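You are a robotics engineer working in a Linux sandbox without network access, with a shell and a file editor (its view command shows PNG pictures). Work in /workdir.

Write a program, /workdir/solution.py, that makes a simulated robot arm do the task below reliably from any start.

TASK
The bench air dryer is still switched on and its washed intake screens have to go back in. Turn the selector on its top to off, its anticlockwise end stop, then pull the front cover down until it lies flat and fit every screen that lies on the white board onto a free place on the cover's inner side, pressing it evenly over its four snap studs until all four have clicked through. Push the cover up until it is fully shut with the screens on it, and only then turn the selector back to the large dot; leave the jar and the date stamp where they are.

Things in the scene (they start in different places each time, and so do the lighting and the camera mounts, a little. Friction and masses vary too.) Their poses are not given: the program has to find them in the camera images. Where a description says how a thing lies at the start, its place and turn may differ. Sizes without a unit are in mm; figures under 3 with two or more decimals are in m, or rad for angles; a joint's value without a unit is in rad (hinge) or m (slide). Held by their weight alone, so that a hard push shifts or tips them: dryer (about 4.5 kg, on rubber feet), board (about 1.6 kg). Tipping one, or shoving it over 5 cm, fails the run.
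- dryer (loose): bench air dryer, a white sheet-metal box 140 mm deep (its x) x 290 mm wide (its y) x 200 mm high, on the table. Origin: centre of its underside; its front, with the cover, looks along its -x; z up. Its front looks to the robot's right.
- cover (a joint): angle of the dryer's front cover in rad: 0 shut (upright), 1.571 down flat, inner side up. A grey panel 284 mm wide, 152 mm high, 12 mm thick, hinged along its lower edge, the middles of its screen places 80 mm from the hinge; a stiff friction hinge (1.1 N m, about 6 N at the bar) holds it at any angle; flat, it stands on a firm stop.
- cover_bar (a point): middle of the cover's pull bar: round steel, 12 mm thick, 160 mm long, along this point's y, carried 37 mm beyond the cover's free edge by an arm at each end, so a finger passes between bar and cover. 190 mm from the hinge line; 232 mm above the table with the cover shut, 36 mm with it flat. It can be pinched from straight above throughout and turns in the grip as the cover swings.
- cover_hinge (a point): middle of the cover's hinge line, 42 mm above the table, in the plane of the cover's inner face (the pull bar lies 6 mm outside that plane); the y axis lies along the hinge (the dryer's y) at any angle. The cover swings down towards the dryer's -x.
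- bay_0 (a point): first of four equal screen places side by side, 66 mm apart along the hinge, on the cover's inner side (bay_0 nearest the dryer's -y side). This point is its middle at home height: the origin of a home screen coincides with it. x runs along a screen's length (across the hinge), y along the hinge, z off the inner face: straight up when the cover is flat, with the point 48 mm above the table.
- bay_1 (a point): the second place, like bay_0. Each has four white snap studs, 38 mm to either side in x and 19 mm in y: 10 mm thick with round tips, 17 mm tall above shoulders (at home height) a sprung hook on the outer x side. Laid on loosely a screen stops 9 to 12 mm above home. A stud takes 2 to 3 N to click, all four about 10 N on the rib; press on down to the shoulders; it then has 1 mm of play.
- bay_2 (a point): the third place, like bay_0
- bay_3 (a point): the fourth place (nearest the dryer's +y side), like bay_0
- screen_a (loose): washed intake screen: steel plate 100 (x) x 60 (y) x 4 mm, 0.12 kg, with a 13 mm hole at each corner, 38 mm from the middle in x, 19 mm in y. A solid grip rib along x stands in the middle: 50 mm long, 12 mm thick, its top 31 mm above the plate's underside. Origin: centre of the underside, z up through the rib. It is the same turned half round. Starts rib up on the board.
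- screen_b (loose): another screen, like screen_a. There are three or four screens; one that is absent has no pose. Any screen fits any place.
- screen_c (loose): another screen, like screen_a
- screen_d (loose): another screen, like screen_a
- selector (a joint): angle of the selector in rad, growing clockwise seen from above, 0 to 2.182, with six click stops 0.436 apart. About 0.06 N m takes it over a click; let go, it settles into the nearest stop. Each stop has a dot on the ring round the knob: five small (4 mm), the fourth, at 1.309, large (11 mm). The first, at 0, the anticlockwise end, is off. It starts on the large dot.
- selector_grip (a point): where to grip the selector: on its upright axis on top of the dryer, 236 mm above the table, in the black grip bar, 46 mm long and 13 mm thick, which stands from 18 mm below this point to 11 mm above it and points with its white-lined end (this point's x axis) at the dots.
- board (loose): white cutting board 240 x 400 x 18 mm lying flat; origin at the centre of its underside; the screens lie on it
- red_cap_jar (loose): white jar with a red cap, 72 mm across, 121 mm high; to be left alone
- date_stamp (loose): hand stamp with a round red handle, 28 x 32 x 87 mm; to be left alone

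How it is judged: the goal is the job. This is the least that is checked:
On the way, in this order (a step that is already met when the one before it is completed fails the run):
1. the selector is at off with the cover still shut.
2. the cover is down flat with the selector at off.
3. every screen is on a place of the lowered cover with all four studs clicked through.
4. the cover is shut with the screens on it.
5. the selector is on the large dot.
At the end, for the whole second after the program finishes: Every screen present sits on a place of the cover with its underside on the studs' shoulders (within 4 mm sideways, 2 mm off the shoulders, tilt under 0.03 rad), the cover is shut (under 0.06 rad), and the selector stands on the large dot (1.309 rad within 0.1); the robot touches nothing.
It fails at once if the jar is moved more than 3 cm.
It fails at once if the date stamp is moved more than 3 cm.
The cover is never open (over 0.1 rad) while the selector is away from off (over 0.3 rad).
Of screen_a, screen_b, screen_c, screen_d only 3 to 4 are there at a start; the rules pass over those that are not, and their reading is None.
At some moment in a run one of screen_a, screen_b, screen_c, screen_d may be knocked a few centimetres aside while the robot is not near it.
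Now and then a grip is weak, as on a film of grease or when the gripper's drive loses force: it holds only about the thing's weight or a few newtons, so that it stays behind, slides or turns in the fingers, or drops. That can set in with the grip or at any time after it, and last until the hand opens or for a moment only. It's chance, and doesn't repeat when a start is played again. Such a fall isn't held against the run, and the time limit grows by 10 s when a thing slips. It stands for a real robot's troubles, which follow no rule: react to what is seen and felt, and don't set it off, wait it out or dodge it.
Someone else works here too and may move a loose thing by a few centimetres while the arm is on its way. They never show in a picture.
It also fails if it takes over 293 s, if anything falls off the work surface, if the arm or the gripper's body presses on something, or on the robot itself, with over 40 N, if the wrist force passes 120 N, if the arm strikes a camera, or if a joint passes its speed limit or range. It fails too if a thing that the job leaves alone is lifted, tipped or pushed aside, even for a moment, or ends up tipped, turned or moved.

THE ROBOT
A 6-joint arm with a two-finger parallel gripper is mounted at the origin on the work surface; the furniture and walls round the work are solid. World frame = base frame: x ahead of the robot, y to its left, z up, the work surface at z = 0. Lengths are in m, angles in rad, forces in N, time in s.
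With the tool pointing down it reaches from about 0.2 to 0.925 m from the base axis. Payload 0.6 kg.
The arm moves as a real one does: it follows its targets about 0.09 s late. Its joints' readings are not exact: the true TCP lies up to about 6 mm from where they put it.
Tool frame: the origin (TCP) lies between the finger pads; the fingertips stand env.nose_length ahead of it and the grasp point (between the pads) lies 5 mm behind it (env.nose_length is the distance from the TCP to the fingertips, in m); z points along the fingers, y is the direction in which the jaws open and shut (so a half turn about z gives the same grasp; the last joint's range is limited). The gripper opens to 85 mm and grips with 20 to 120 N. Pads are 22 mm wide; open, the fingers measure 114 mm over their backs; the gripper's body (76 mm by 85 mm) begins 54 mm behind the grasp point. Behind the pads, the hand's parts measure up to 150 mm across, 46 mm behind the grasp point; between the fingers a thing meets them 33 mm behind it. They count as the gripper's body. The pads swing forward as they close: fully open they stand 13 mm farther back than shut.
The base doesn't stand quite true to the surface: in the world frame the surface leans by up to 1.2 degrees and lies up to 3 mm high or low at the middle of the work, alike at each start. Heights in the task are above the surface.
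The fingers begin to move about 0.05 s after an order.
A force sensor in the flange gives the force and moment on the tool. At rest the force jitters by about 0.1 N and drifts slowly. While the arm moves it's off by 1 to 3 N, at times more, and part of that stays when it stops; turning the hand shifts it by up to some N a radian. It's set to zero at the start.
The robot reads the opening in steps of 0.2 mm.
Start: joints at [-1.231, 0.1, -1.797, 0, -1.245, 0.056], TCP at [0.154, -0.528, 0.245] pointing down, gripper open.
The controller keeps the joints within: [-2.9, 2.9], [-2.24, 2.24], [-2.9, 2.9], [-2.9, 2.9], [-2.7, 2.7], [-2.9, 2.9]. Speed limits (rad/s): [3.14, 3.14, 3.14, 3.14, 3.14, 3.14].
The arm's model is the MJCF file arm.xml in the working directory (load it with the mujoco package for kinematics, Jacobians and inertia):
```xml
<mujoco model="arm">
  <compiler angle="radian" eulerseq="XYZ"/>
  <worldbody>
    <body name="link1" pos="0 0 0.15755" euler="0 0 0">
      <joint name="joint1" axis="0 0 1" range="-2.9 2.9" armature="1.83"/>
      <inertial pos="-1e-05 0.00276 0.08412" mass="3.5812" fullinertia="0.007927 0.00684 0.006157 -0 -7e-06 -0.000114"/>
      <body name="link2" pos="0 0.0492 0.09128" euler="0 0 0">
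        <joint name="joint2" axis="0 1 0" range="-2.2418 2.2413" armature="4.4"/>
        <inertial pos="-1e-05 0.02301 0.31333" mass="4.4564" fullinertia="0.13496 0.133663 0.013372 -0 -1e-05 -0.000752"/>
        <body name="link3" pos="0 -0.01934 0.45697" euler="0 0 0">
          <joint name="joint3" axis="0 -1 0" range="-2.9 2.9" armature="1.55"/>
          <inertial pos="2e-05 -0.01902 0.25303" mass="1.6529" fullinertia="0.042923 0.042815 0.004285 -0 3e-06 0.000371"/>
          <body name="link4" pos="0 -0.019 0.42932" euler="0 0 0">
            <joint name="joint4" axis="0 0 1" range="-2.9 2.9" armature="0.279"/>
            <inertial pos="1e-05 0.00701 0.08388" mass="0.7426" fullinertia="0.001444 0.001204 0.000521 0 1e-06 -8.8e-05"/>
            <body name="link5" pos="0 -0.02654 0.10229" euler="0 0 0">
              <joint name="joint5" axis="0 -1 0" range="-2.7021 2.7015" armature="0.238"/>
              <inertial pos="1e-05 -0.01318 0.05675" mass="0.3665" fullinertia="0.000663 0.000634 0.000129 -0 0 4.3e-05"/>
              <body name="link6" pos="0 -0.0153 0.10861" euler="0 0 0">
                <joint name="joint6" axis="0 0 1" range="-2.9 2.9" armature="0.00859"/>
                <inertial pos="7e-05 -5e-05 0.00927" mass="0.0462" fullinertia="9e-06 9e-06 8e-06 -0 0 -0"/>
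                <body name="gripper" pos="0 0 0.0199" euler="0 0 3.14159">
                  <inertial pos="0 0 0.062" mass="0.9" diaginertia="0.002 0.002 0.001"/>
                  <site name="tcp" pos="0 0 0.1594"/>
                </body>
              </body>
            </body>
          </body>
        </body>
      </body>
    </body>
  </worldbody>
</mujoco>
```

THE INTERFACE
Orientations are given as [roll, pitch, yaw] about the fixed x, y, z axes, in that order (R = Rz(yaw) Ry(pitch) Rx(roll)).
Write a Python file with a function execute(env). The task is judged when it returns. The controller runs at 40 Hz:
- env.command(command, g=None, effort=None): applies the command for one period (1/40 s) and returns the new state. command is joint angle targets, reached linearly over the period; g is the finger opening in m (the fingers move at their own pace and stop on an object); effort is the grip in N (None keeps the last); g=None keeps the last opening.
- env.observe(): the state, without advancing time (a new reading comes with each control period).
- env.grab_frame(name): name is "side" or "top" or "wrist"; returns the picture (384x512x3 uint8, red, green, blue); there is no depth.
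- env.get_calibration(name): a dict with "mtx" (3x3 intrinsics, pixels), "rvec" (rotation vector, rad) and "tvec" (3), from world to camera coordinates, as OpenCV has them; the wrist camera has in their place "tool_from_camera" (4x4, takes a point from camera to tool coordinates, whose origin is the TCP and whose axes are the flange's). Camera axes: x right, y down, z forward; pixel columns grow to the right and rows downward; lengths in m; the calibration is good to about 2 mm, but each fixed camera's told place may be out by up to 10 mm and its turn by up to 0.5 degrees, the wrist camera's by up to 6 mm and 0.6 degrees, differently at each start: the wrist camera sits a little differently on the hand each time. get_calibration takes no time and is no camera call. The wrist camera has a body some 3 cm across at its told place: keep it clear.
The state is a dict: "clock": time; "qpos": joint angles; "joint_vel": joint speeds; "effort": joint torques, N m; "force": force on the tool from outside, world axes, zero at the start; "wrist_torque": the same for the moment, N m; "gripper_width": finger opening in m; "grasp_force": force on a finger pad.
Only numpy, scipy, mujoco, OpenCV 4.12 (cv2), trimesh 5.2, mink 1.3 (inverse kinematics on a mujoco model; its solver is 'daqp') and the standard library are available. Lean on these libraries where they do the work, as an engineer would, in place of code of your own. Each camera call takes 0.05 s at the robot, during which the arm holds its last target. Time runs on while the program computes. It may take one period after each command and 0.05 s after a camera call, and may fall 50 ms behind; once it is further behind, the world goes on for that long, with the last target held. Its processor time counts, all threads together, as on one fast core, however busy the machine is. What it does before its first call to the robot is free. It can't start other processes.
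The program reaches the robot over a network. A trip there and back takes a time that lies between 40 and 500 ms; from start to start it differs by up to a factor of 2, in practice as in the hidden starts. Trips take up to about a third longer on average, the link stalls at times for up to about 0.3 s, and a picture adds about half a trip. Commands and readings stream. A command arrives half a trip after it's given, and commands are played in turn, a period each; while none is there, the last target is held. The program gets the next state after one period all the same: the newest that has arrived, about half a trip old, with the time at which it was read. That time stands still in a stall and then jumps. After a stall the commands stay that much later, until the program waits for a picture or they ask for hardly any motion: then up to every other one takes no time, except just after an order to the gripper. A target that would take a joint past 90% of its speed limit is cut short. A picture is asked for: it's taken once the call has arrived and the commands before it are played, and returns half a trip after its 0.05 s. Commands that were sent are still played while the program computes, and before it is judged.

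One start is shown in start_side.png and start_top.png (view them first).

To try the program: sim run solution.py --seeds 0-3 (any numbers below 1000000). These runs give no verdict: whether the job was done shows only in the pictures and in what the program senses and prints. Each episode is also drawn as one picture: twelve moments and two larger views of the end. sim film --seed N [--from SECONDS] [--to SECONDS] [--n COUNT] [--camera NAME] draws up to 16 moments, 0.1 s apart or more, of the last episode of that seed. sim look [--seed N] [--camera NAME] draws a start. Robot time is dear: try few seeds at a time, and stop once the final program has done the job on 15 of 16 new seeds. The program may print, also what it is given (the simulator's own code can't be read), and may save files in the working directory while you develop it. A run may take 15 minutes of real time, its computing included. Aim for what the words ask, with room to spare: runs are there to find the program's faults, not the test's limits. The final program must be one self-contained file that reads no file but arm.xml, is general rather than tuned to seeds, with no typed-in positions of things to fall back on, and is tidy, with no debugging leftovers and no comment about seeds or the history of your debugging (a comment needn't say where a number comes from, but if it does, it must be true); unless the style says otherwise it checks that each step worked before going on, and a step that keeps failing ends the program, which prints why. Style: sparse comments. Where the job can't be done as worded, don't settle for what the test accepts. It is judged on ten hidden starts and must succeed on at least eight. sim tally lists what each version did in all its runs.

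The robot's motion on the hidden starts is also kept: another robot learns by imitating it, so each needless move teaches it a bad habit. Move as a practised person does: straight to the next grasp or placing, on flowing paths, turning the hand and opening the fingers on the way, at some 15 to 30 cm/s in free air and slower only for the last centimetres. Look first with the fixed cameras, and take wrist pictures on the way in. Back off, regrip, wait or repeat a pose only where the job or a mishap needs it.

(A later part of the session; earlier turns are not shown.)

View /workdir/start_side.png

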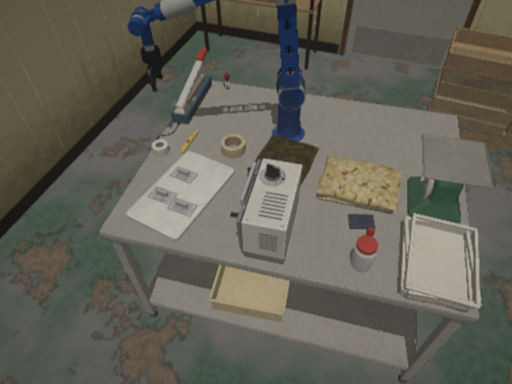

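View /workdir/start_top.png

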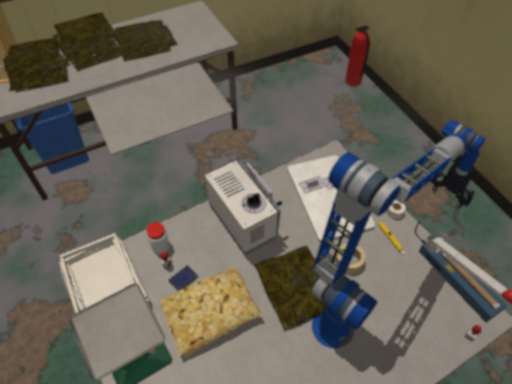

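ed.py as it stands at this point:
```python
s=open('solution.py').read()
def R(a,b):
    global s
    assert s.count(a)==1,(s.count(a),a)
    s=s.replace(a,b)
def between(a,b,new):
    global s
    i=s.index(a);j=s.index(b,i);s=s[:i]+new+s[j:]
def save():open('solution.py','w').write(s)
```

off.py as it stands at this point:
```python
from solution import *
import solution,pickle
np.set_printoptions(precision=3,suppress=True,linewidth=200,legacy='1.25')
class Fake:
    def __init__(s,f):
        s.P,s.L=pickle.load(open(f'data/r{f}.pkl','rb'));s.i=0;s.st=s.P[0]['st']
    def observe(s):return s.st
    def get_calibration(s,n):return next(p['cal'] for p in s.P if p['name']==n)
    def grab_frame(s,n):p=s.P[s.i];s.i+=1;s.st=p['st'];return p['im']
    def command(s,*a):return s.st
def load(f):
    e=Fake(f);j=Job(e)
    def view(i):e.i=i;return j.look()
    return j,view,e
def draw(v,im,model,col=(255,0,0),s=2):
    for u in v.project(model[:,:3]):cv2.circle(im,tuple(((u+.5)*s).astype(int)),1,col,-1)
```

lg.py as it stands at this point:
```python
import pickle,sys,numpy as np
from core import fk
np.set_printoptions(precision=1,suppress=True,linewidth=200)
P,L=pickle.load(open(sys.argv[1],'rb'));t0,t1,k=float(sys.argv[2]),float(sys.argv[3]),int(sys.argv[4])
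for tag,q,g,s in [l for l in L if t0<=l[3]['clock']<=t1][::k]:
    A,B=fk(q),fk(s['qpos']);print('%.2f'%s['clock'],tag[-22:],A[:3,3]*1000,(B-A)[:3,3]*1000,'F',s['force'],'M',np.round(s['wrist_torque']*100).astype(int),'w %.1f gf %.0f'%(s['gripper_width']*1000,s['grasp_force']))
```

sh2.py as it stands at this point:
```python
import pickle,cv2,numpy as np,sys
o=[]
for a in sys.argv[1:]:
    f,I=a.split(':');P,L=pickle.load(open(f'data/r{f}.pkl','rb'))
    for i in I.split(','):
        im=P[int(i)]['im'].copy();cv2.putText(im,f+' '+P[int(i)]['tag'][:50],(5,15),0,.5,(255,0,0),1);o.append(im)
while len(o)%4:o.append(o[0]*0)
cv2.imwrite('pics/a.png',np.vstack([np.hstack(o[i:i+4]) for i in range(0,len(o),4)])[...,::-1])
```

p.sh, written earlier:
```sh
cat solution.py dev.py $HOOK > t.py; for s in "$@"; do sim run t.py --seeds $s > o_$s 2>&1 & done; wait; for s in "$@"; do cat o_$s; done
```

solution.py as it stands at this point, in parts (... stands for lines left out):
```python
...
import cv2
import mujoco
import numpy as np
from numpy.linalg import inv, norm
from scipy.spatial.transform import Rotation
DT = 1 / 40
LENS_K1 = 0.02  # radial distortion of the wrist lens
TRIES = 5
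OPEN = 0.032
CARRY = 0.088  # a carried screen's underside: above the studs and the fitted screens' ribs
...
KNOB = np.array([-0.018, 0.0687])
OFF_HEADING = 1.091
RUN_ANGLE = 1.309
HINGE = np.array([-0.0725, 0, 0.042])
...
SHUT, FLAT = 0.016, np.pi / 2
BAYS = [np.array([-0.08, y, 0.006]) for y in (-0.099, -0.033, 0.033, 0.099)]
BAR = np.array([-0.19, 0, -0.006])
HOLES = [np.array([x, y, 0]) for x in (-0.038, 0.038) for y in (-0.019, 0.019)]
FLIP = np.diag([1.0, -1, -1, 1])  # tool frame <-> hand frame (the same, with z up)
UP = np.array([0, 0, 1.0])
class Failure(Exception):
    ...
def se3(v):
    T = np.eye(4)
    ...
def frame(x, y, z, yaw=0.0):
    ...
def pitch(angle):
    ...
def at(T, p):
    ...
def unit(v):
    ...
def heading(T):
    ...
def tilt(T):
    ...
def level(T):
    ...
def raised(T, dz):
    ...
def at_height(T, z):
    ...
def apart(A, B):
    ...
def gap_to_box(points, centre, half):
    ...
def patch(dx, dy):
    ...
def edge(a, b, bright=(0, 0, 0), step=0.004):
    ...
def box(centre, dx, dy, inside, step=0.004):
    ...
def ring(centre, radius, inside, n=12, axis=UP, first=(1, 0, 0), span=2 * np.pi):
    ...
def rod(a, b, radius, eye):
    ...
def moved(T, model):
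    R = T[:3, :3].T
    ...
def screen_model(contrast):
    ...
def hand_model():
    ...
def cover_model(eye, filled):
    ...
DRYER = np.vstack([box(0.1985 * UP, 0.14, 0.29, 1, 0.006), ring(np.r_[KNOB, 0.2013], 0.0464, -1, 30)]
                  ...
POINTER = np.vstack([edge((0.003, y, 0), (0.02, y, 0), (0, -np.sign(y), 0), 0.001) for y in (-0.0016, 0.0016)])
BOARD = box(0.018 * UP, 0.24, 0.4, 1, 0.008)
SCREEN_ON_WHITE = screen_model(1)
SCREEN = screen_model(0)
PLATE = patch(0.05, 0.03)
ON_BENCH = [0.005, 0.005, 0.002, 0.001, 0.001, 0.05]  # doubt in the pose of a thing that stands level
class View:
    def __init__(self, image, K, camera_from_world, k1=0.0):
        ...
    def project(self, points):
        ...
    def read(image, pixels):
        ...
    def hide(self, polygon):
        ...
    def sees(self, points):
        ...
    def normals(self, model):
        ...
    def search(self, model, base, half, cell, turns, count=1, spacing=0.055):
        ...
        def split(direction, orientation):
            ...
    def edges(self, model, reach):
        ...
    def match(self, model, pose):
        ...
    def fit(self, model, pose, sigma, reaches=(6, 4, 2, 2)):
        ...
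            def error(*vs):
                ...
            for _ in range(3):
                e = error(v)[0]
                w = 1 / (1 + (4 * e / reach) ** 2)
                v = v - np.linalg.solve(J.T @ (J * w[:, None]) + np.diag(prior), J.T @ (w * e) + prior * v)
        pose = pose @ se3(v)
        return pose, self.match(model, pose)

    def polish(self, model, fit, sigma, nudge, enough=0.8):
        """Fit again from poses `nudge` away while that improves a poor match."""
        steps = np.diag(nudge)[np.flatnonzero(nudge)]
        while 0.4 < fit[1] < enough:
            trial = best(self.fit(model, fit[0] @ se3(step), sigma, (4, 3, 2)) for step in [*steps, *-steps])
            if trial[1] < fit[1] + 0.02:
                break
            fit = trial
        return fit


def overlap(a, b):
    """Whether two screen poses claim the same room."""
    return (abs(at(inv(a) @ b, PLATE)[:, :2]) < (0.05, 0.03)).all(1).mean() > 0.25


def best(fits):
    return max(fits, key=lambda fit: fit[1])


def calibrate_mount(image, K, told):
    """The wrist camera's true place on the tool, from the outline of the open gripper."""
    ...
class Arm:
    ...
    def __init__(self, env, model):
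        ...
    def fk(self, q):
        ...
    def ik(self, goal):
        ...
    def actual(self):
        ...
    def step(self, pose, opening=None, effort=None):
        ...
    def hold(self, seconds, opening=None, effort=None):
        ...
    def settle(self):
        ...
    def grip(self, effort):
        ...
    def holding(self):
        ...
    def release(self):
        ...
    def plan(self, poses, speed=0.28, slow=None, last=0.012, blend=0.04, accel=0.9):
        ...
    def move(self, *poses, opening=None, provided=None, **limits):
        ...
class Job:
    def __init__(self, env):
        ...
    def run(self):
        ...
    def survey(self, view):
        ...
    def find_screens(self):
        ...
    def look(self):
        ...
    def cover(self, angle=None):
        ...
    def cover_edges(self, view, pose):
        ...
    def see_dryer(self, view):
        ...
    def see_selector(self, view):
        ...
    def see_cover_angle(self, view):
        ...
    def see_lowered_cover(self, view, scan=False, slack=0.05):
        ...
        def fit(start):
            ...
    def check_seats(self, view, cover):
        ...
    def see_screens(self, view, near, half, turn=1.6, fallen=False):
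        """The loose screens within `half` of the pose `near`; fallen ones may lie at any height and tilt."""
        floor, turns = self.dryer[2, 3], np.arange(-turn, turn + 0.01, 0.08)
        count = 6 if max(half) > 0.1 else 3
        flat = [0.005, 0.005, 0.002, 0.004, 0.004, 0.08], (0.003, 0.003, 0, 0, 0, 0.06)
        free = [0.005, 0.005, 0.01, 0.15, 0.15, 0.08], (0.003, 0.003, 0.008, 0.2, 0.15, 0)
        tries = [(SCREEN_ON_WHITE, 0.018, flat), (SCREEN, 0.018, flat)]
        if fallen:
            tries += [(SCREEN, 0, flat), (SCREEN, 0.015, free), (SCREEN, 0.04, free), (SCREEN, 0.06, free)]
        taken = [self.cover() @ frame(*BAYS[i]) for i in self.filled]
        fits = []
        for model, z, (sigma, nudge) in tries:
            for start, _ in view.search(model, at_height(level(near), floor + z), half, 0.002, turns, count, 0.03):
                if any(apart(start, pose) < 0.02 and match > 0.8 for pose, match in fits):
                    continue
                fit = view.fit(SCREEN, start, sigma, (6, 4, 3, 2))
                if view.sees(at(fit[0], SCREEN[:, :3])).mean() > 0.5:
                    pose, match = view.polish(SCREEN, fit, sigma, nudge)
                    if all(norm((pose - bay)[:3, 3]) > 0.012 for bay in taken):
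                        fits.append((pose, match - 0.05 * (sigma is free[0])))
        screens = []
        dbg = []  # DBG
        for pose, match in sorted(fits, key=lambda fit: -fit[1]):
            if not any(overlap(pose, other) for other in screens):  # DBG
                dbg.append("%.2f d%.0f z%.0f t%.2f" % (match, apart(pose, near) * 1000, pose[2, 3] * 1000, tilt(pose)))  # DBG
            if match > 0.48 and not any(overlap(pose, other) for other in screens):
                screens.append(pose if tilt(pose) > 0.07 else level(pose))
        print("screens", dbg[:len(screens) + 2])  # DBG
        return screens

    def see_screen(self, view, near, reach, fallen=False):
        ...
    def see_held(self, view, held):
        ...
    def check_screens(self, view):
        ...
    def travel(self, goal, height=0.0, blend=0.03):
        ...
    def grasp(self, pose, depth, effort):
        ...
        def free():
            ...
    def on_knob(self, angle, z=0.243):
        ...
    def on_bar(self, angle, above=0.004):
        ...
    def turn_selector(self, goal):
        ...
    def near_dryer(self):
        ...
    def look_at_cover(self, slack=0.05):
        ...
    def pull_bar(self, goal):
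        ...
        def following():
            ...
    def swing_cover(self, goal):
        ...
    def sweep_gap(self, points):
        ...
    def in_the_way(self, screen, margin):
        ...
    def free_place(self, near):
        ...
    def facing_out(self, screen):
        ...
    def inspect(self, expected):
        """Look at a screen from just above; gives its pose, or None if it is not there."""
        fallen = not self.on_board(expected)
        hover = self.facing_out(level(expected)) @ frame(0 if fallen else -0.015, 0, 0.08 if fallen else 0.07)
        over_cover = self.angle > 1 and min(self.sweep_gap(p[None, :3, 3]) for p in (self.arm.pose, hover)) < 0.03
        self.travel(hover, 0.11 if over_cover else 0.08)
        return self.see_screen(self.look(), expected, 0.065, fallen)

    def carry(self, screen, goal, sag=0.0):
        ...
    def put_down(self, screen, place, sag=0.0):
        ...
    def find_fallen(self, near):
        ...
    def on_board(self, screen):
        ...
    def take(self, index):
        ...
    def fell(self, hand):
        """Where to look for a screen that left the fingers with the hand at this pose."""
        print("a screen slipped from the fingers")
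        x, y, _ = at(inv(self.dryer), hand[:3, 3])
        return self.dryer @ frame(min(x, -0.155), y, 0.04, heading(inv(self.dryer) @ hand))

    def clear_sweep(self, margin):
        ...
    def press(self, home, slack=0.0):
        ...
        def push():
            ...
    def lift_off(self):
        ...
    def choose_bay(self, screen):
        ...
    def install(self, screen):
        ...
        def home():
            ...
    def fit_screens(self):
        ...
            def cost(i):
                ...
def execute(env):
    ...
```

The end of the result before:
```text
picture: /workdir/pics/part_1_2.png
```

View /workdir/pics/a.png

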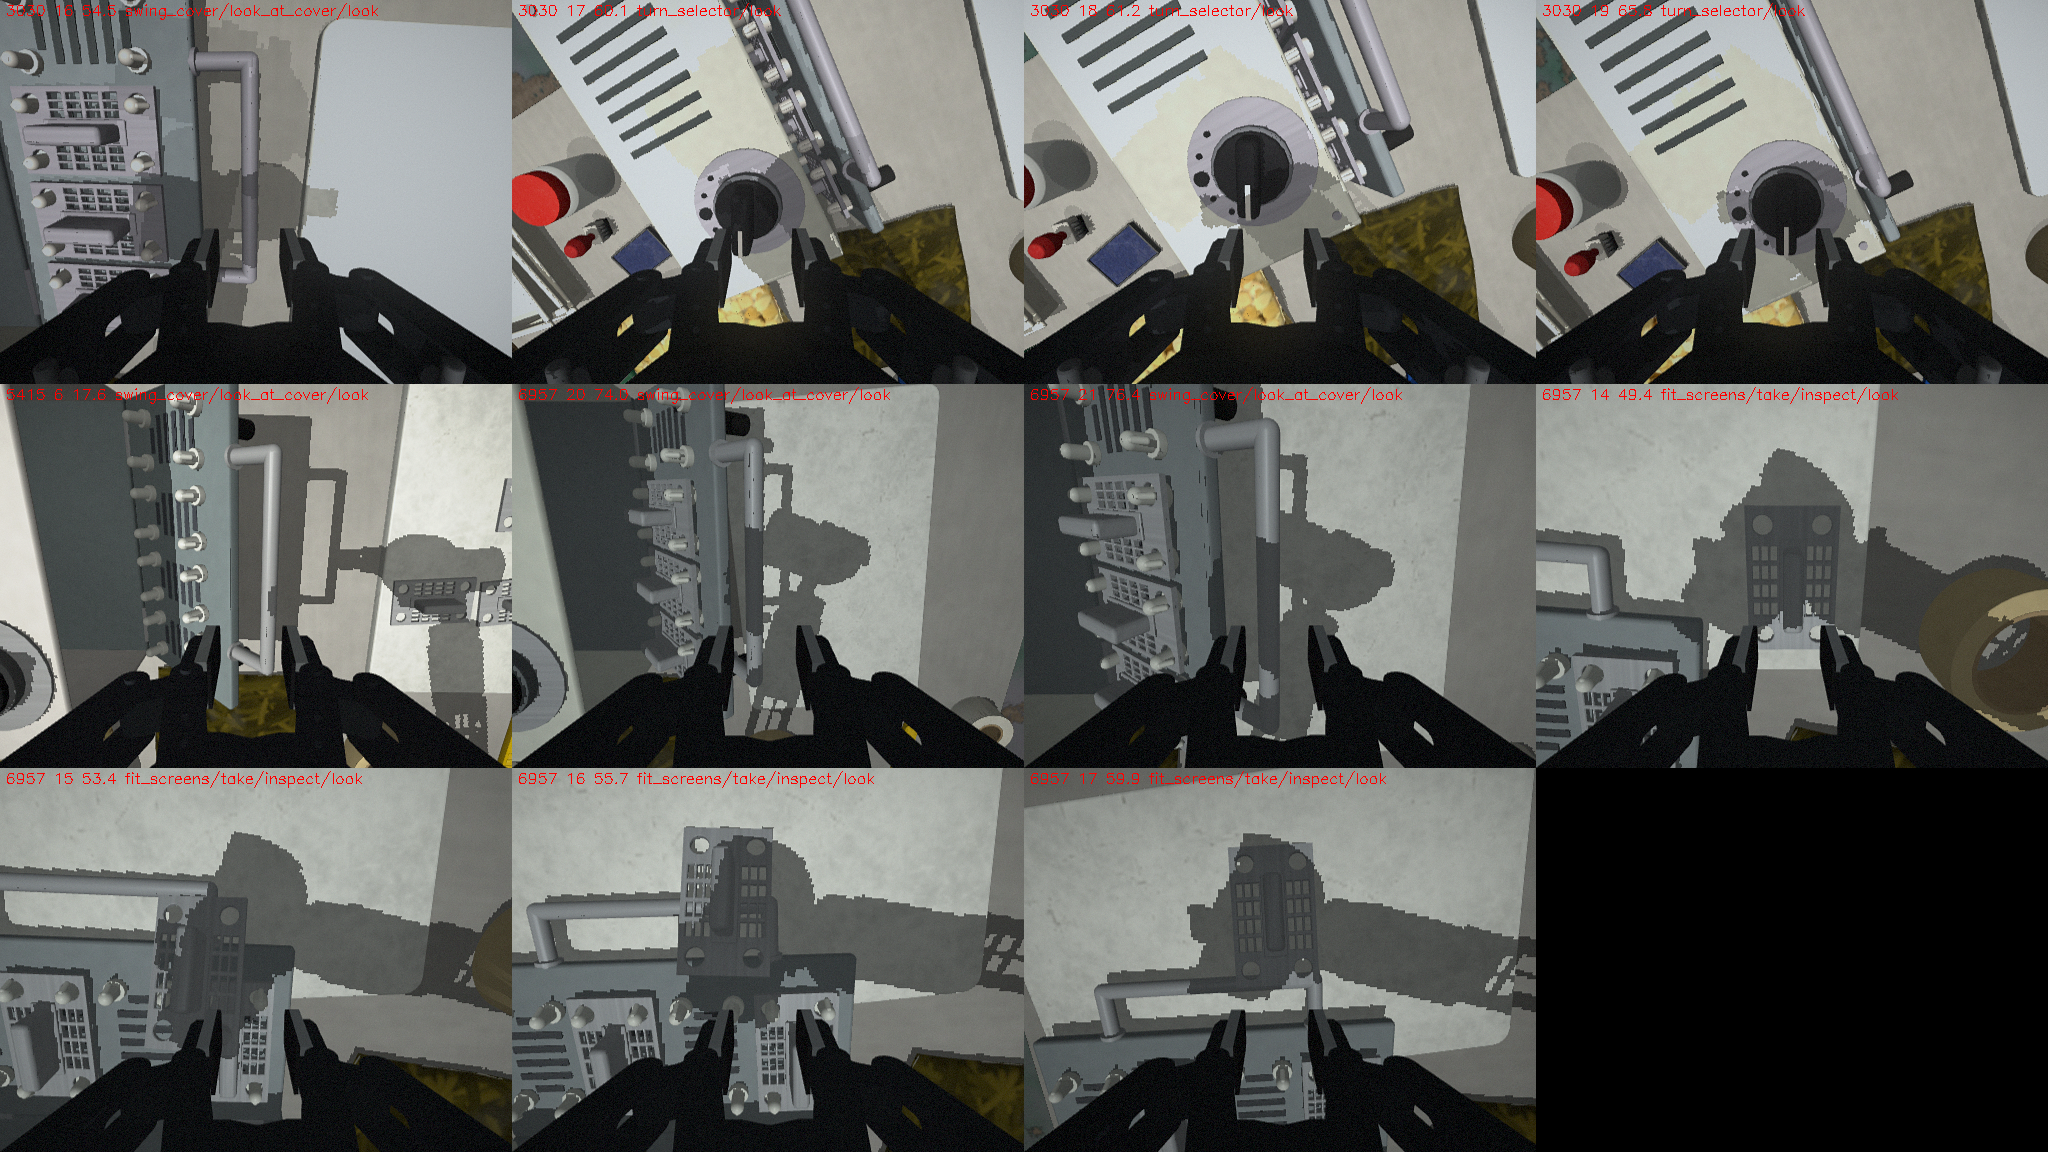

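```bash
cd /workdir; python - <<'E'
from ed import *
R("""        self.dryer = frame(*(pose @ middle)[:3, 3], yaw) @ inv(frame(*HINGE) @ pitch(FLAT - self.angle) @ middle)
""","""        in_dryer = HINGE + (pitch(FLAT - self.angle) @ middle)[:3, 3]
        self.dryer = frame(*(pose @ middle)[:3, 3], yaw) @ frame(*-in_dryer)
""")
R("""        screens = []
        dbg = []""","""        if fallen and fits and best(fits)[1] < 0.75:
            rough = level(best(fits)[0])
            ray = (rough[:3, 3] - view.eye) / (rough[2, 3] - view.eye[2])
            starts = [frame(*ray * (floor + z - rough[2, 3])) @ rough @ se3([0, 0, 0, roll, nod, 0])
                      for z in (0.025, 0.045, 0.065, 0.08) for roll in (-0.4, 0, 0.4) for nod in (-0.35, 0, 0.35)]
            pose, match = view.polish(SCREEN, best(view.fit(SCREEN, start, free[0], (8, 6, 4, 3, 2)) for start in starts), *free)
            if all(norm((pose - bay)[:3, 3]) > 0.012 for bay in taken):
                fits.append((pose, match - 0.05))
        screens = []
        dbg = []""")
R("""            expected = self.facing_out(screen)
            if self.grasp(""","""            shift, expected = apart(screen, expected), self.facing_out(screen)
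            if shift > 0.03 and not self.on_board(screen):
                continue  # a tilted screen is measured well only from straight above
            if self.grasp(""")
R("""        expected = self.loose.pop(index)
        for _ in range(TRIES):""","""        expected = self.loose.pop(index)
        for _ in range(TRIES + 2):""")
save()
E
cat > t6.py <<'E'
from off import *
import time
j,view,e=load('6957');j.dryer=frame(.519,.06,.001,1.675);j.angle=FLAT;j.filled={1,3}
o=[]
for i in(15,16,17):
    v=view(i);t=time.process_time();s=j.see_screen(v,j.arm.actual,.065,True);print(time.process_time()-t)
    im=cv2.resize(e.P[i]['im'],None,fx=2,fy=2);draw(v,im,moved(s,SCREEN));o.append(im[:,200:850])
cv2.imwrite('pics/a.png',np.hstack(o)[...,::-1])
E
OMP_NUM_THREADS=1 OPENBLAS_NUM_THREADS=1 python t6.py
```

View /workdir/pics/a.png

```text
survey 0.79 [0.514 0.068 0.   ] 0.16
screens ['0.70 d38 z63 t0.40', '0.57 d67 z20 t0.19', '0.21 d64 z64 t0.04', '0.12 d67 z22 t0.19']
1.444313417
screens ['0.68 d62 z44 t0.39', '0.30 d48 z19 t0.00', '0.27 d61 z18 t0.00']
1.3948715550000004
screens ['0.77 d45 z32 t0.21', '0.26 d65 z20 t0.00', '0.22 d61 z0 t0.00']
1.045849853
```

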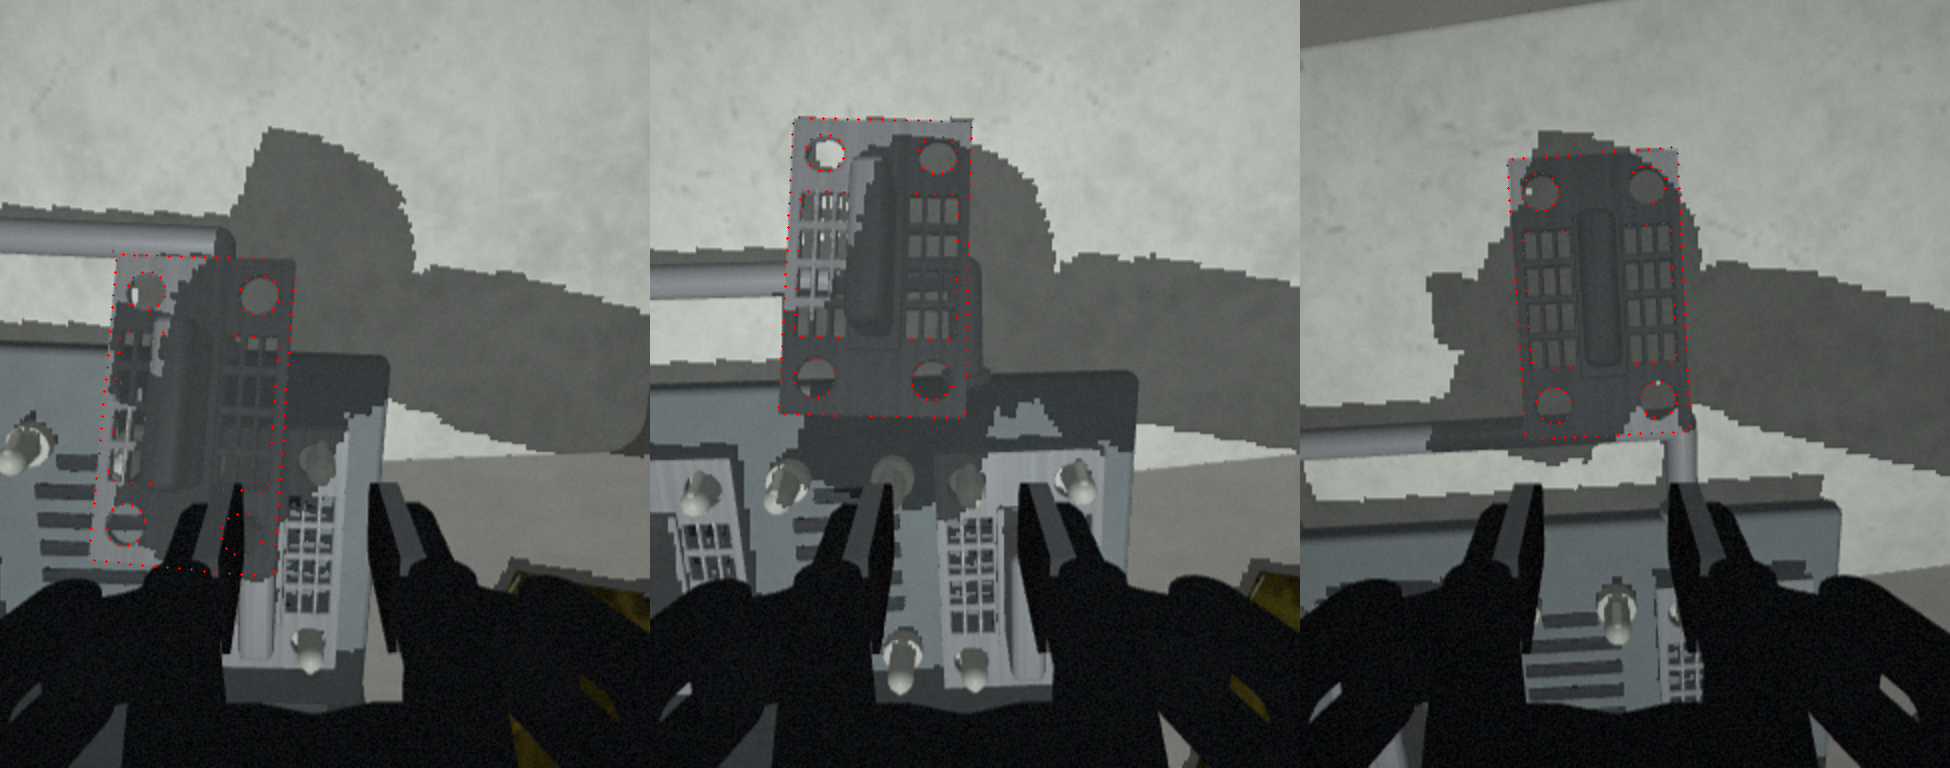

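```bash
cd /workdir; python - <<'E'
from ed import *
between("def overlap(a, b)","def best(fits)","")
R("    def polish(self",'''    def overlap(self, a, b):
        """Whether two screen poses claim the same part of the picture."""
        eye, points = at(inv(a), self.eye), at(inv(a) @ b, PLATE)
        points = eye + (points - eye) * eye[2] / (eye[2] - points[:, 2:])
        return (abs(points[:, :2]) < (0.05, 0.03)).all(1).mean() > 0.25

    def polish(self''')
import ed
ed.s=ed.s.replace("any(overlap(pose","any(view.overlap(pose")
R("min(x, -0.155), y, 0.04,","min(x, -0.155), y, 0.055,")
R("self.travel(hover, 0.11 if over_cover else 0.08)","self.travel(hover, max(0.11 if over_cover else 0.08, hover[2, 3] if fallen else 0))")
save()
E
HOOK=hook.py sh p.sh 4 2 0 | grep -v "^    \(held\|survey\|board\|selector 0.9\|dryer 0.9\|   seat\)"
```

```text
seed 4: ran (62.15 s, 3.31 s of it while the program computed)
  peaks (forces smoothed over 0.04 s; joint_speed as a share of its limit): {'wrist_N': 18.83, 'joint_speed': 0.51}
  printed:
    id 3030
    screens ['0.85 d76 z18 t0.00', '0.62 d82 z18 t0.00', '0.56 d89 z16 t0.00', '0.23 d43 z17 t0.00', '0.23 d181 z17 t0.00']
    swing 6.8
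    angle 1.539 0.63 [0.   0.   0.37]
    cover 0.85 1.559 [0.  0.1 1.7]
    screens ['0.80 d2 z20 t0.00']
    >>> hook install/carry/move 18.4167
    a screen slipped from the fingers
    screens ['0.85 d3 z20 t0.00', '0.19 d61 z32 t0.09', '0.08 d53 z55 t0.16']
    cover 0.89 1.572 [0.6 0.9 0.9]
    press -2.0 0.2 [-4.5 -0.4 19.4]
    screens ['0.80 d2 z20 t0.00']
    >>> hook install/carry/move 30.0083
    a screen slipped from the fingers
    screens ['0.82 d17 z20 t0.00', '0.23 d62 z2 t0.00']
    cover 0.8 1.572 [-0.2 -0.2  0. ]
    press -2.0 0.7 [-3.8 -1.3 19.4]
    screens ['0.81 d4 z21 t0.00']
    cover 0.75 1.572 [ 1.1 -0.  -0. ]
    press -2.0 1.1 [-5.  -2.2 18.3]
    angle 1.571 0.41 [0.   0.   0.41]
    cover 0.72 1.575 [-0.9 -1.  -0. ]
    >>> hook pull_bar/move 49.6
    swing -0.2
    the cover did not follow the hand
    angle 1.477 0.53 [0.   0.   0.29]
    cover 0.72 1.466 [-0.5 -0.4  0. ]
    swing 7.8
    dryer 0.86 [-1.7  0.1 -3.3]
    angle 0.016 0.57 [0.46 0.44 0.08]
    done: the screens are in, the cover is shut, the selector is on the large dot
seed 4 drawn, picture: /workdir/pics/film_38_4.png
1 run
seed 2: ran (78.87 s, 3.75 s of it while the program computed)
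  peaks (forces smoothed over 0.04 s; joint_speed as a share of its limit): {'wrist_N': 52.62, 'joint_speed': 0.51}; upsets: ['dryer was moved 19 mm at 37.1 s', 'screen_d knocked at 52.4 s']
  printed:
    id 5415
    screens ['0.83 d81 z22 t0.00', '0.83 d81 z17 t0.00', '0.83 d80 z19 t0.00', '0.28 d56 z15 t0.00']
    dryer 0.82 [ 2.  -0.5  2.6]
    >>> hook turn_selector/move 7.4667
    >>> hook pull_bar/move 15.8667
    swing 3.8
    the cover did not follow the hand
    angle 0.833 0.6 [0.05 0.05 0.06]
    cover 0.7 0.805 [ 0.2 -2.4  1.8]
    swing 5.1
    angle 1.563 0.75 [0.   0.   0.69]
    cover 0.85 1.544 [-0.2  0.1 -1.6]
    swing 10.0
    angle 1.555 0.84 [0.   0.   0.57]
    cover 0.9 1.555 [-0.1  0.2 -0.1]
    screens ['0.86 d1 z21 t0.00']
    >>> hook install/carry/move 31.2667
    a screen slipped from the fingers
    screens ['0.76 d6 z59 t0.25', '0.37 d73 z62 t0.15', '0.35 d61 z17 t0.00']
    cover 0.81 1.571 [-0.3 -1.  -0.2]
    press 2.8 12.6 [-3.3 -4.1 24.3]
    a screen did not go home
    press -2.1 4.6 [-0.3  0.4  4.6]
    press -4.3 4.2 [-4.9 -2.9 15.8]
    screens ['0.91 d1 z21 t0.00']
    cover 0.74 1.569 [17.1 -7.2  0.1]
    cover 0.73 1.567 [-0.4  0.   0.1]
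    press -2.3 0.6 [-4.2 -2.2 21.6]
    screens ['0.90 d1 z22 t0.00']
    cover 0.59 1.567 [ 0.7 -0.3  0.1]
    press -2.3 -2.6 [0.7 0.3 2.7]
    press -4.7 -4.1 [-1.6 -0.9  8.8]
    press -6.4 -4.3 [-3.  -1.6 14.3]
    press -7.4 -4.8 [-3.7 -1.9 16.3]
    angle 1.571 0.6 [0.  0.  0.6]
    cover 0.59 1.567 [-0.8  0.1 -0. ]
    swing 28.5
    the cover did not follow the hand
    dryer 0.8 [ 4.9 56.1 -4.1]
    angle 0.966 0.41 [0.16 0.1  0.11]
    swing 10.0
    angle 0.031 0.59 [0.49 0.48 0.1 ]
    done: the screens are in, the cover is shut, the selector is on the large dot
seed 2 drawn, picture: /workdir/pics/film_37_2.png
1 run
seed 0: ran (78.99 s, 5.93 s of it while the program computed)
  peaks (forces smoothed over 0.04 s; joint_speed as a share of its limit): {'wrist_N': 18.24, 'joint_speed': 0.51}
  printed:
    id 6957
    screens ['0.88 d88 z19 t0.00', '0.86 d83 z20 t0.00', '0.81 d75 z20 t0.00', '0.23 d180 z18 t0.00']
    screens ['0.91 d2 z21 t0.00']
    >>> hook put_down/carry/move 6.9083
    a screen slipped from the fingers
    screens ['0.91 d2 z20 t0.00']
    screens ['0.81 d2 z18 t0.00']
    screens []
    screens ['0.11 d41 z18 t0.00', '0.10 d35 z18 t0.00']
    screens ['0.71 d3 z18 t0.00']
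    swing 9.7
    angle 1.532 0.63 [0.   0.   0.13]
    cover 0.88 1.56 [-0.5  1.2  0.3]
    screens ['0.81 d10 z20 t0.00', '0.34 d62 z18 t0.08', '0.33 d66 z19 t0.00']
    >>> hook install/carry/move 28.4167
    a screen slipped from the fingers
    screens ['0.91 d2 z21 t0.00', '0.32 d60 z50 t0.29', '0.23 d77 z60 t0.08']
    cover 0.89 1.568 [ 0.7 -0.8  1.1]
    press -2.5 0.1 [-3.5  1.1 17. ]
    screens ['0.94 d1 z21 t0.00']
    cover 0.79 1.572 [-1.3  0.  -0. ]
    press -2.5 -0.5 [-4.4  0.7 18.5]
    screens ['0.92 d3 z20 t0.00']
    >>> hook install/carry/move 47.775
    a screen slipped from the fingers
    screens ['0.63 d39 z62 t0.39', '0.55 d68 z18 t0.19', '0.14 d71 z39 t0.13', '0.13 d63 z61 t0.15']
    screens ['0.50 d2 z48 t0.14', '0.34 d59 z61 t0.21', '0.34 d67 z14 t0.03']
    the fingers missed their grip
    screens ['0.73 d2 z61 t0.37', '0.45 d64 z0 t0.00', '0.36 d66 z14 t0.02']
    cover 0.78 1.571 [ 0.6 -0.4 -0.1]
    press -2.5 -1.0 [-1.8  0.9 10.1]
    press -3.9 -1.9 [-2.3  0.3 11.8]
    press -5.1 -2.4 [-3.5 -0.9 14.8]
    press -6.1 -2.9 [-4.8 -1.8 18.1]
    angle 1.555 0.38 [0.   0.   0.29]
    cover 0.68 1.587 [ 0.7  1.3 -0.1]
    >>> hook pull_bar/move 66.475
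    swing 5.7
    the cover did not follow the hand
    angle 0.668 0.49 [0.04 0.03 0.11]
    cover 0.69 0.673 [-0.7  0.6 -0.8]
    swing 7.9
    angle 0.008 0.47 [0.32 0.47 0.05]
    done: the screens are in, the cover is shut, the selector is on the large dot
seed 0 drawn, picture: /workdir/pics/film_39_0.png
1 run
```

```bash
cd /workdir; python lg.py data/r5415.pkl 36.2 41.8 4 | cut -c1-130; sim film --seed 2 --from 36.5 --to 43 --n 12 --camera wrist; python sh2.py 5415:11,12,13,14,15,16,17,18,19,20,-2,-1
```

View /workdir/pics/a.png

```text
36.21 ens/install/carry/move [421.3  57.8 109.4] [  1.  -21.7   2.4] F [ 0.5  0.4 -1.7] M [0 0 3] w 10.6 gf 61
36.31 eens/install/look/hold [421.2  57.9 109.4] [ 0.2 -7.2  1.8] F [-0.4  0.8 -1.3] M [6 0 2] w 10.6 gf 61
36.79 tall/_press/press/move [421.2  57.9 109.2] [ 0.1 -0.2  0.4] F [ 0.1 -0.6 -1.2] M [0 0 3] w 10.6 gf 61
36.90 tall/_press/press/move [421.1  57.9 106.1] [ 0.2 -0.3  3.4] F [-0.3 -0.8 -1.2] M [1 1 1] w 10.6 gf 61
36.99 tall/_press/press/move [420.6  57.9  96.5] [ 0.7 -0.3 12.7] F [-0.1 -0.6 -0.8] M [1 1 1] w 10.6 gf 61
37.09 tall/_press/press/move [420.5  57.9  88.3] [ 1.1 -0.3 18.2] F [ 0.7 -0.6 -0. ] M [0 0 1] w 10.6 gf 61
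37.18 tall/_press/press/move [420.5  57.9  86.5] [ 0.9 -0.3 12. ] F [ 0.5 -1.3 -1.4] M [1 0 1] w 10.6 gf 61
37.29 s/install/_press/press [420.5  57.9  84.2] [-0.2 -0.7  4.7] F [-1.9 -0.6 13.9] M [-71  43  -9] w 10.8 gf 63
37.40 s/install/_press/press [420.5  57.9  81.9] [ 0.2 -1.3  5. ] F [-4.  -2.5 13.1] M [-117   71  -14] w 10.8 gf 63
37.48 s/install/_press/press [420.5  57.9  79.7] [ 1.  -1.2  6.3] F [-2.9 -4.  13.6] M [-144   60  -11] w 10.8 gf 63
37.59 s/install/_press/press [420.5  57.9  77.4] [ 1.8 -1.2  6.7] F [-2.3 -6.1 16.6] M [-153   49   -4] w 10.8 gf 63
37.59 s/install/_press/press [420.5  57.9  75.1] [ 1.8 -1.2  9. ] F [-2.3 -6.1 16.6] M [-153   49   -4] w 10.8 gf 63
37.59 s/install/_press/press [420.5  57.9  72.9] [ 1.8 -1.2 11.3] F [-2.3 -6.1 16.6] M [-153   49   -4] w 10.8 gf 63
37.89 ll/_press/press/settle [420.5  57.9  72.3] [ 3.1 -1.2  9.7] F [-3.9 -5.4 23.1] M [-84  87   4] w 10.8 gf 64
37.99 /install/lift_off/move [421.1  57.7  74. ] [ 2.8 -1.1  7.5] F [-6.  -8.9 30. ] M [-136  127    9] w 10.8 gf 65
38.08 /install/lift_off/move [422.8  57.1  80. ] [ 1.6 -0.8  0.4] F [ -6.8 -11.4  35.6] M [-137  153   20] w 10.8 gf 66
38.19 /install/lift_off/move [423.6  56.8  82.9] [ 1.4 -1.  -3.9] F [ -8.3 -13.7  40. ] M [-161  176   26] w 10.8 gf 67
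38.29 /install/lift_off/hold [423.7  56.8  83. ] [ 1.9 -1.1 -4.5] F [-5.2 -9.8 29.6] M [-107  103   15] w 10.8 gf 65
38.38 /install/lift_off/hold [423.7  56.8  83. ] [ 1.9 -0.3 -3.4] F [-1.4  1.3 14.8] M [80 26  1] w 10.8 gf 63
38.49 /install/lift_off/move [423.7  56.8  83.3] [2.3 0.7 0.4] F [-1.9  2.7 13.3] M [16 37 -5] w 10.8 gf 63
38.60 /install/lift_off/move [423.7  56.8  85.9] [ 2.6  0.2 -1.3] F [-0.6  1.3  9.9] M [-26  10  -2] w 10.8 gf 62
38.69 /install/lift_off/move [423.7  56.8  87. ] [ 2.6  0.2 -2.3] F [0.4 1.  9.7] M [-22 -11   4] w 10.8 gf 62
38.79 /install/lift_off/hold [423.7  56.8  87. ] [ 2.  0. -1.] F [0.3 2.  8.9] M [-7 -7  2] w 10.8 gf 62
38.89 /install/lift_off/hold [423.7  56.8  87. ] [1.9 0.  0.7] F [-0.8  1.8 10.5] M [-11  17  -3] w 10.8 gf 62
38.99 /install/lift_off/move [423.4  56.9  86.1] [ 2.1 -0.1  1.8] F [-0.5  0.7  9.9] M [-29   9   0] w 10.8 gf 62
39.09 /install/lift_off/move [421.9  57.4  80.5] [ 3.6 -0.7  7.4] F [-0.2  0.8 10. ] M [-30   9  -1] w 10.8 gf 62
39.19 /install/lift_off/move [420.7  57.9  75.8] [ 4.9 -1.1 11.9] F [-1.3  0.5 12.3] M [-48  29  -4] w 10.8 gf 63
39.29 /install/lift_off/hold [420.5  57.9  75.3] [ 5.1 -1.7  9. ] F [-1.8 -9.4 24.3] M [-210   38   -2] w 10.8 gf 64
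39.39 /install/lift_off/hold [420.5  57.9  75.3] [ 5.4 -2.1  5.8] F [ -2.9 -11.2  31. ] M [-134   57   10] w 10.8 gf 65
39.49 /install/lift_off/hold [420.5  57.9  75.3] [ 5.5 -1.8  5.5] F [-4.  -9.4 34.7] M [-99  80  11] w 10.8 gf 66
39.58 s/install/_press/press [420.5  57.9  73. ] [ 5.5 -1.8  7.7] F [-4.  -9.8 33.5] M [-93  81  10] w 10.8 gf 66
39.69 s/install/_press/press [420.5  57.9  70.8] [ 5.5 -1.7 10. ] F [ -5.3 -10.2  35.4] M [-108  105   12] w 10.8 gf 66
39.79 s/install/_press/press [420.5  57.9  68.5] [ 5.8 -2.1 11.5] F [ -7.9 -14.3  43.3] M [-159  152   20] w 10.8 gf 67
39.89 ll/_press/press/settle [420.5  57.9  67.4] [ 6.3 -2.7 11.2] F [ -7.6 -16.8  43.5] M [-216  139   18] w 10.8 gf 67
39.99 ll/_press/press/settle [420.5  57.9  67.4] [ 7.1 -3.   8.9] F [ -4.2 -16.5  38.1] M [-232   73   10] w 10.8 gf 66
40.09 ll/_press/press/settle [420.5  57.9  67.4] [ 7.4 -2.6  6.7] F [-4.4 -8.3 39.9] M [-22  78   4] w 10.8 gf 67
40.19 ll/_press/press/settle [420.5  57.9  67.4] [ 7.4 -1.8  6.7] F [-3.7 -9.3 39.1] M [-6 65  3] w 10.8 gf 67
40.29 tall/_press/press/move [420.5  57.9  67. ] [ 7.4 -1.6  7. ] F [-4.1 -9.2 39.4] M [-2 69  3] w 10.8 gf 67
40.38 tall/_press/press/move [420.5  57.9  65.5] [ 7.4 -1.6  8.6] F [-4.1 -9.1 39.5] M [-1 68  5] w 10.8 gf 67
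40.49 tall/_press/press/hold [420.5  57.9  65.2] [ 7.4 -1.6  8.9] F [-5.3 -9.9 41.3] M [-3 83  7] w 10.8 gf 67
40.59 tall/_press/press/hold [420.5  57.9  65.2] [ 7.5 -1.6  8.7] F [ -8.1 -13.   49.9] M [-12 132  11] w 10.8 gf 67
40.69 ll/_press/press/settle [420.5  57.9  65.2] [ 7.7 -1.7  8.5] F [ -8.4 -12.8  50.9] M [  0 137  27] w 10.8 gf 68
40.79 t_screens/install/move [420.5  57.9  65.5] [ 7.8 -1.6  8.1] F [ -8.7 -11.9  50.8] M [ 13 144  31] w 10.8 gf 68
40.89 t_screens/install/move [420.5  57.9  69.7] [ 7.8 -1.6  4. ] F [ -9.  -11.8  50.6] M [ 16 144  29] w 10.8 gf 68
40.99 t_screens/install/move [420.5  57.9  73.8] [ 7.8 -1.6 -0.1] F [ -7.5 -11.2  47.3] M [  9 129  22] w 10.8 gf 68
41.09 s/install/release/hold [420.5  57.9  74.1] [ 7.5 -1.3  0.5] F [ 2.5 -4.3 16.5] M [-35 -51   0] w 10.8 gf 63
41.19 s/install/release/hold [420.5  57.9  74.1] [6.5 0.  2.7] F [ 1.4  2.3 20.4] M [114 -40  -5] w 10.8 gf 64
41.29 s/install/release/hold [420.5  57.9  74.1] [3.4 0.1 2.1] F [ 0.5 -0.8  0.6] M [ 1 -5  1] w 19.0 gf 0
41.39 ke/inspect/travel/move [420.5  57.9  76. ] [ 1.6  0.3 -0.3] F [-2.   1.4  9.6] M [47 39  6] w 31.7 gf 4
41.50 ke/inspect/travel/move [420.5  57.9  84.8] [ 1.6  0.4 -9.3] F [-2.1  1.3 10.2] M [47 25  5] w 31.9 gf 5
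41.59 ke/inspect/travel/move [420.7  55.9  98.5] [  1.    2.3 -22.5] F [0.9 0.9 1.5] M [ 31 -21   3] w 31.9 gf 1
41.69 ke/inspect/travel/move [421.3  45.7 107.1] [ -2.6  11.6 -25.8] F [-0.3 -1.  -1.3] M [0 2 1] w 31.9 gf 0
41.80 ke/inspect/travel/move [422.4  26.3 109.9] [ -3.   29.3 -13.9] F [-0.8  0.3 -1.2] M [ 6 -1  1] w 31.9 gf 0
picture: /workdir/pics/part_2_2.png
```

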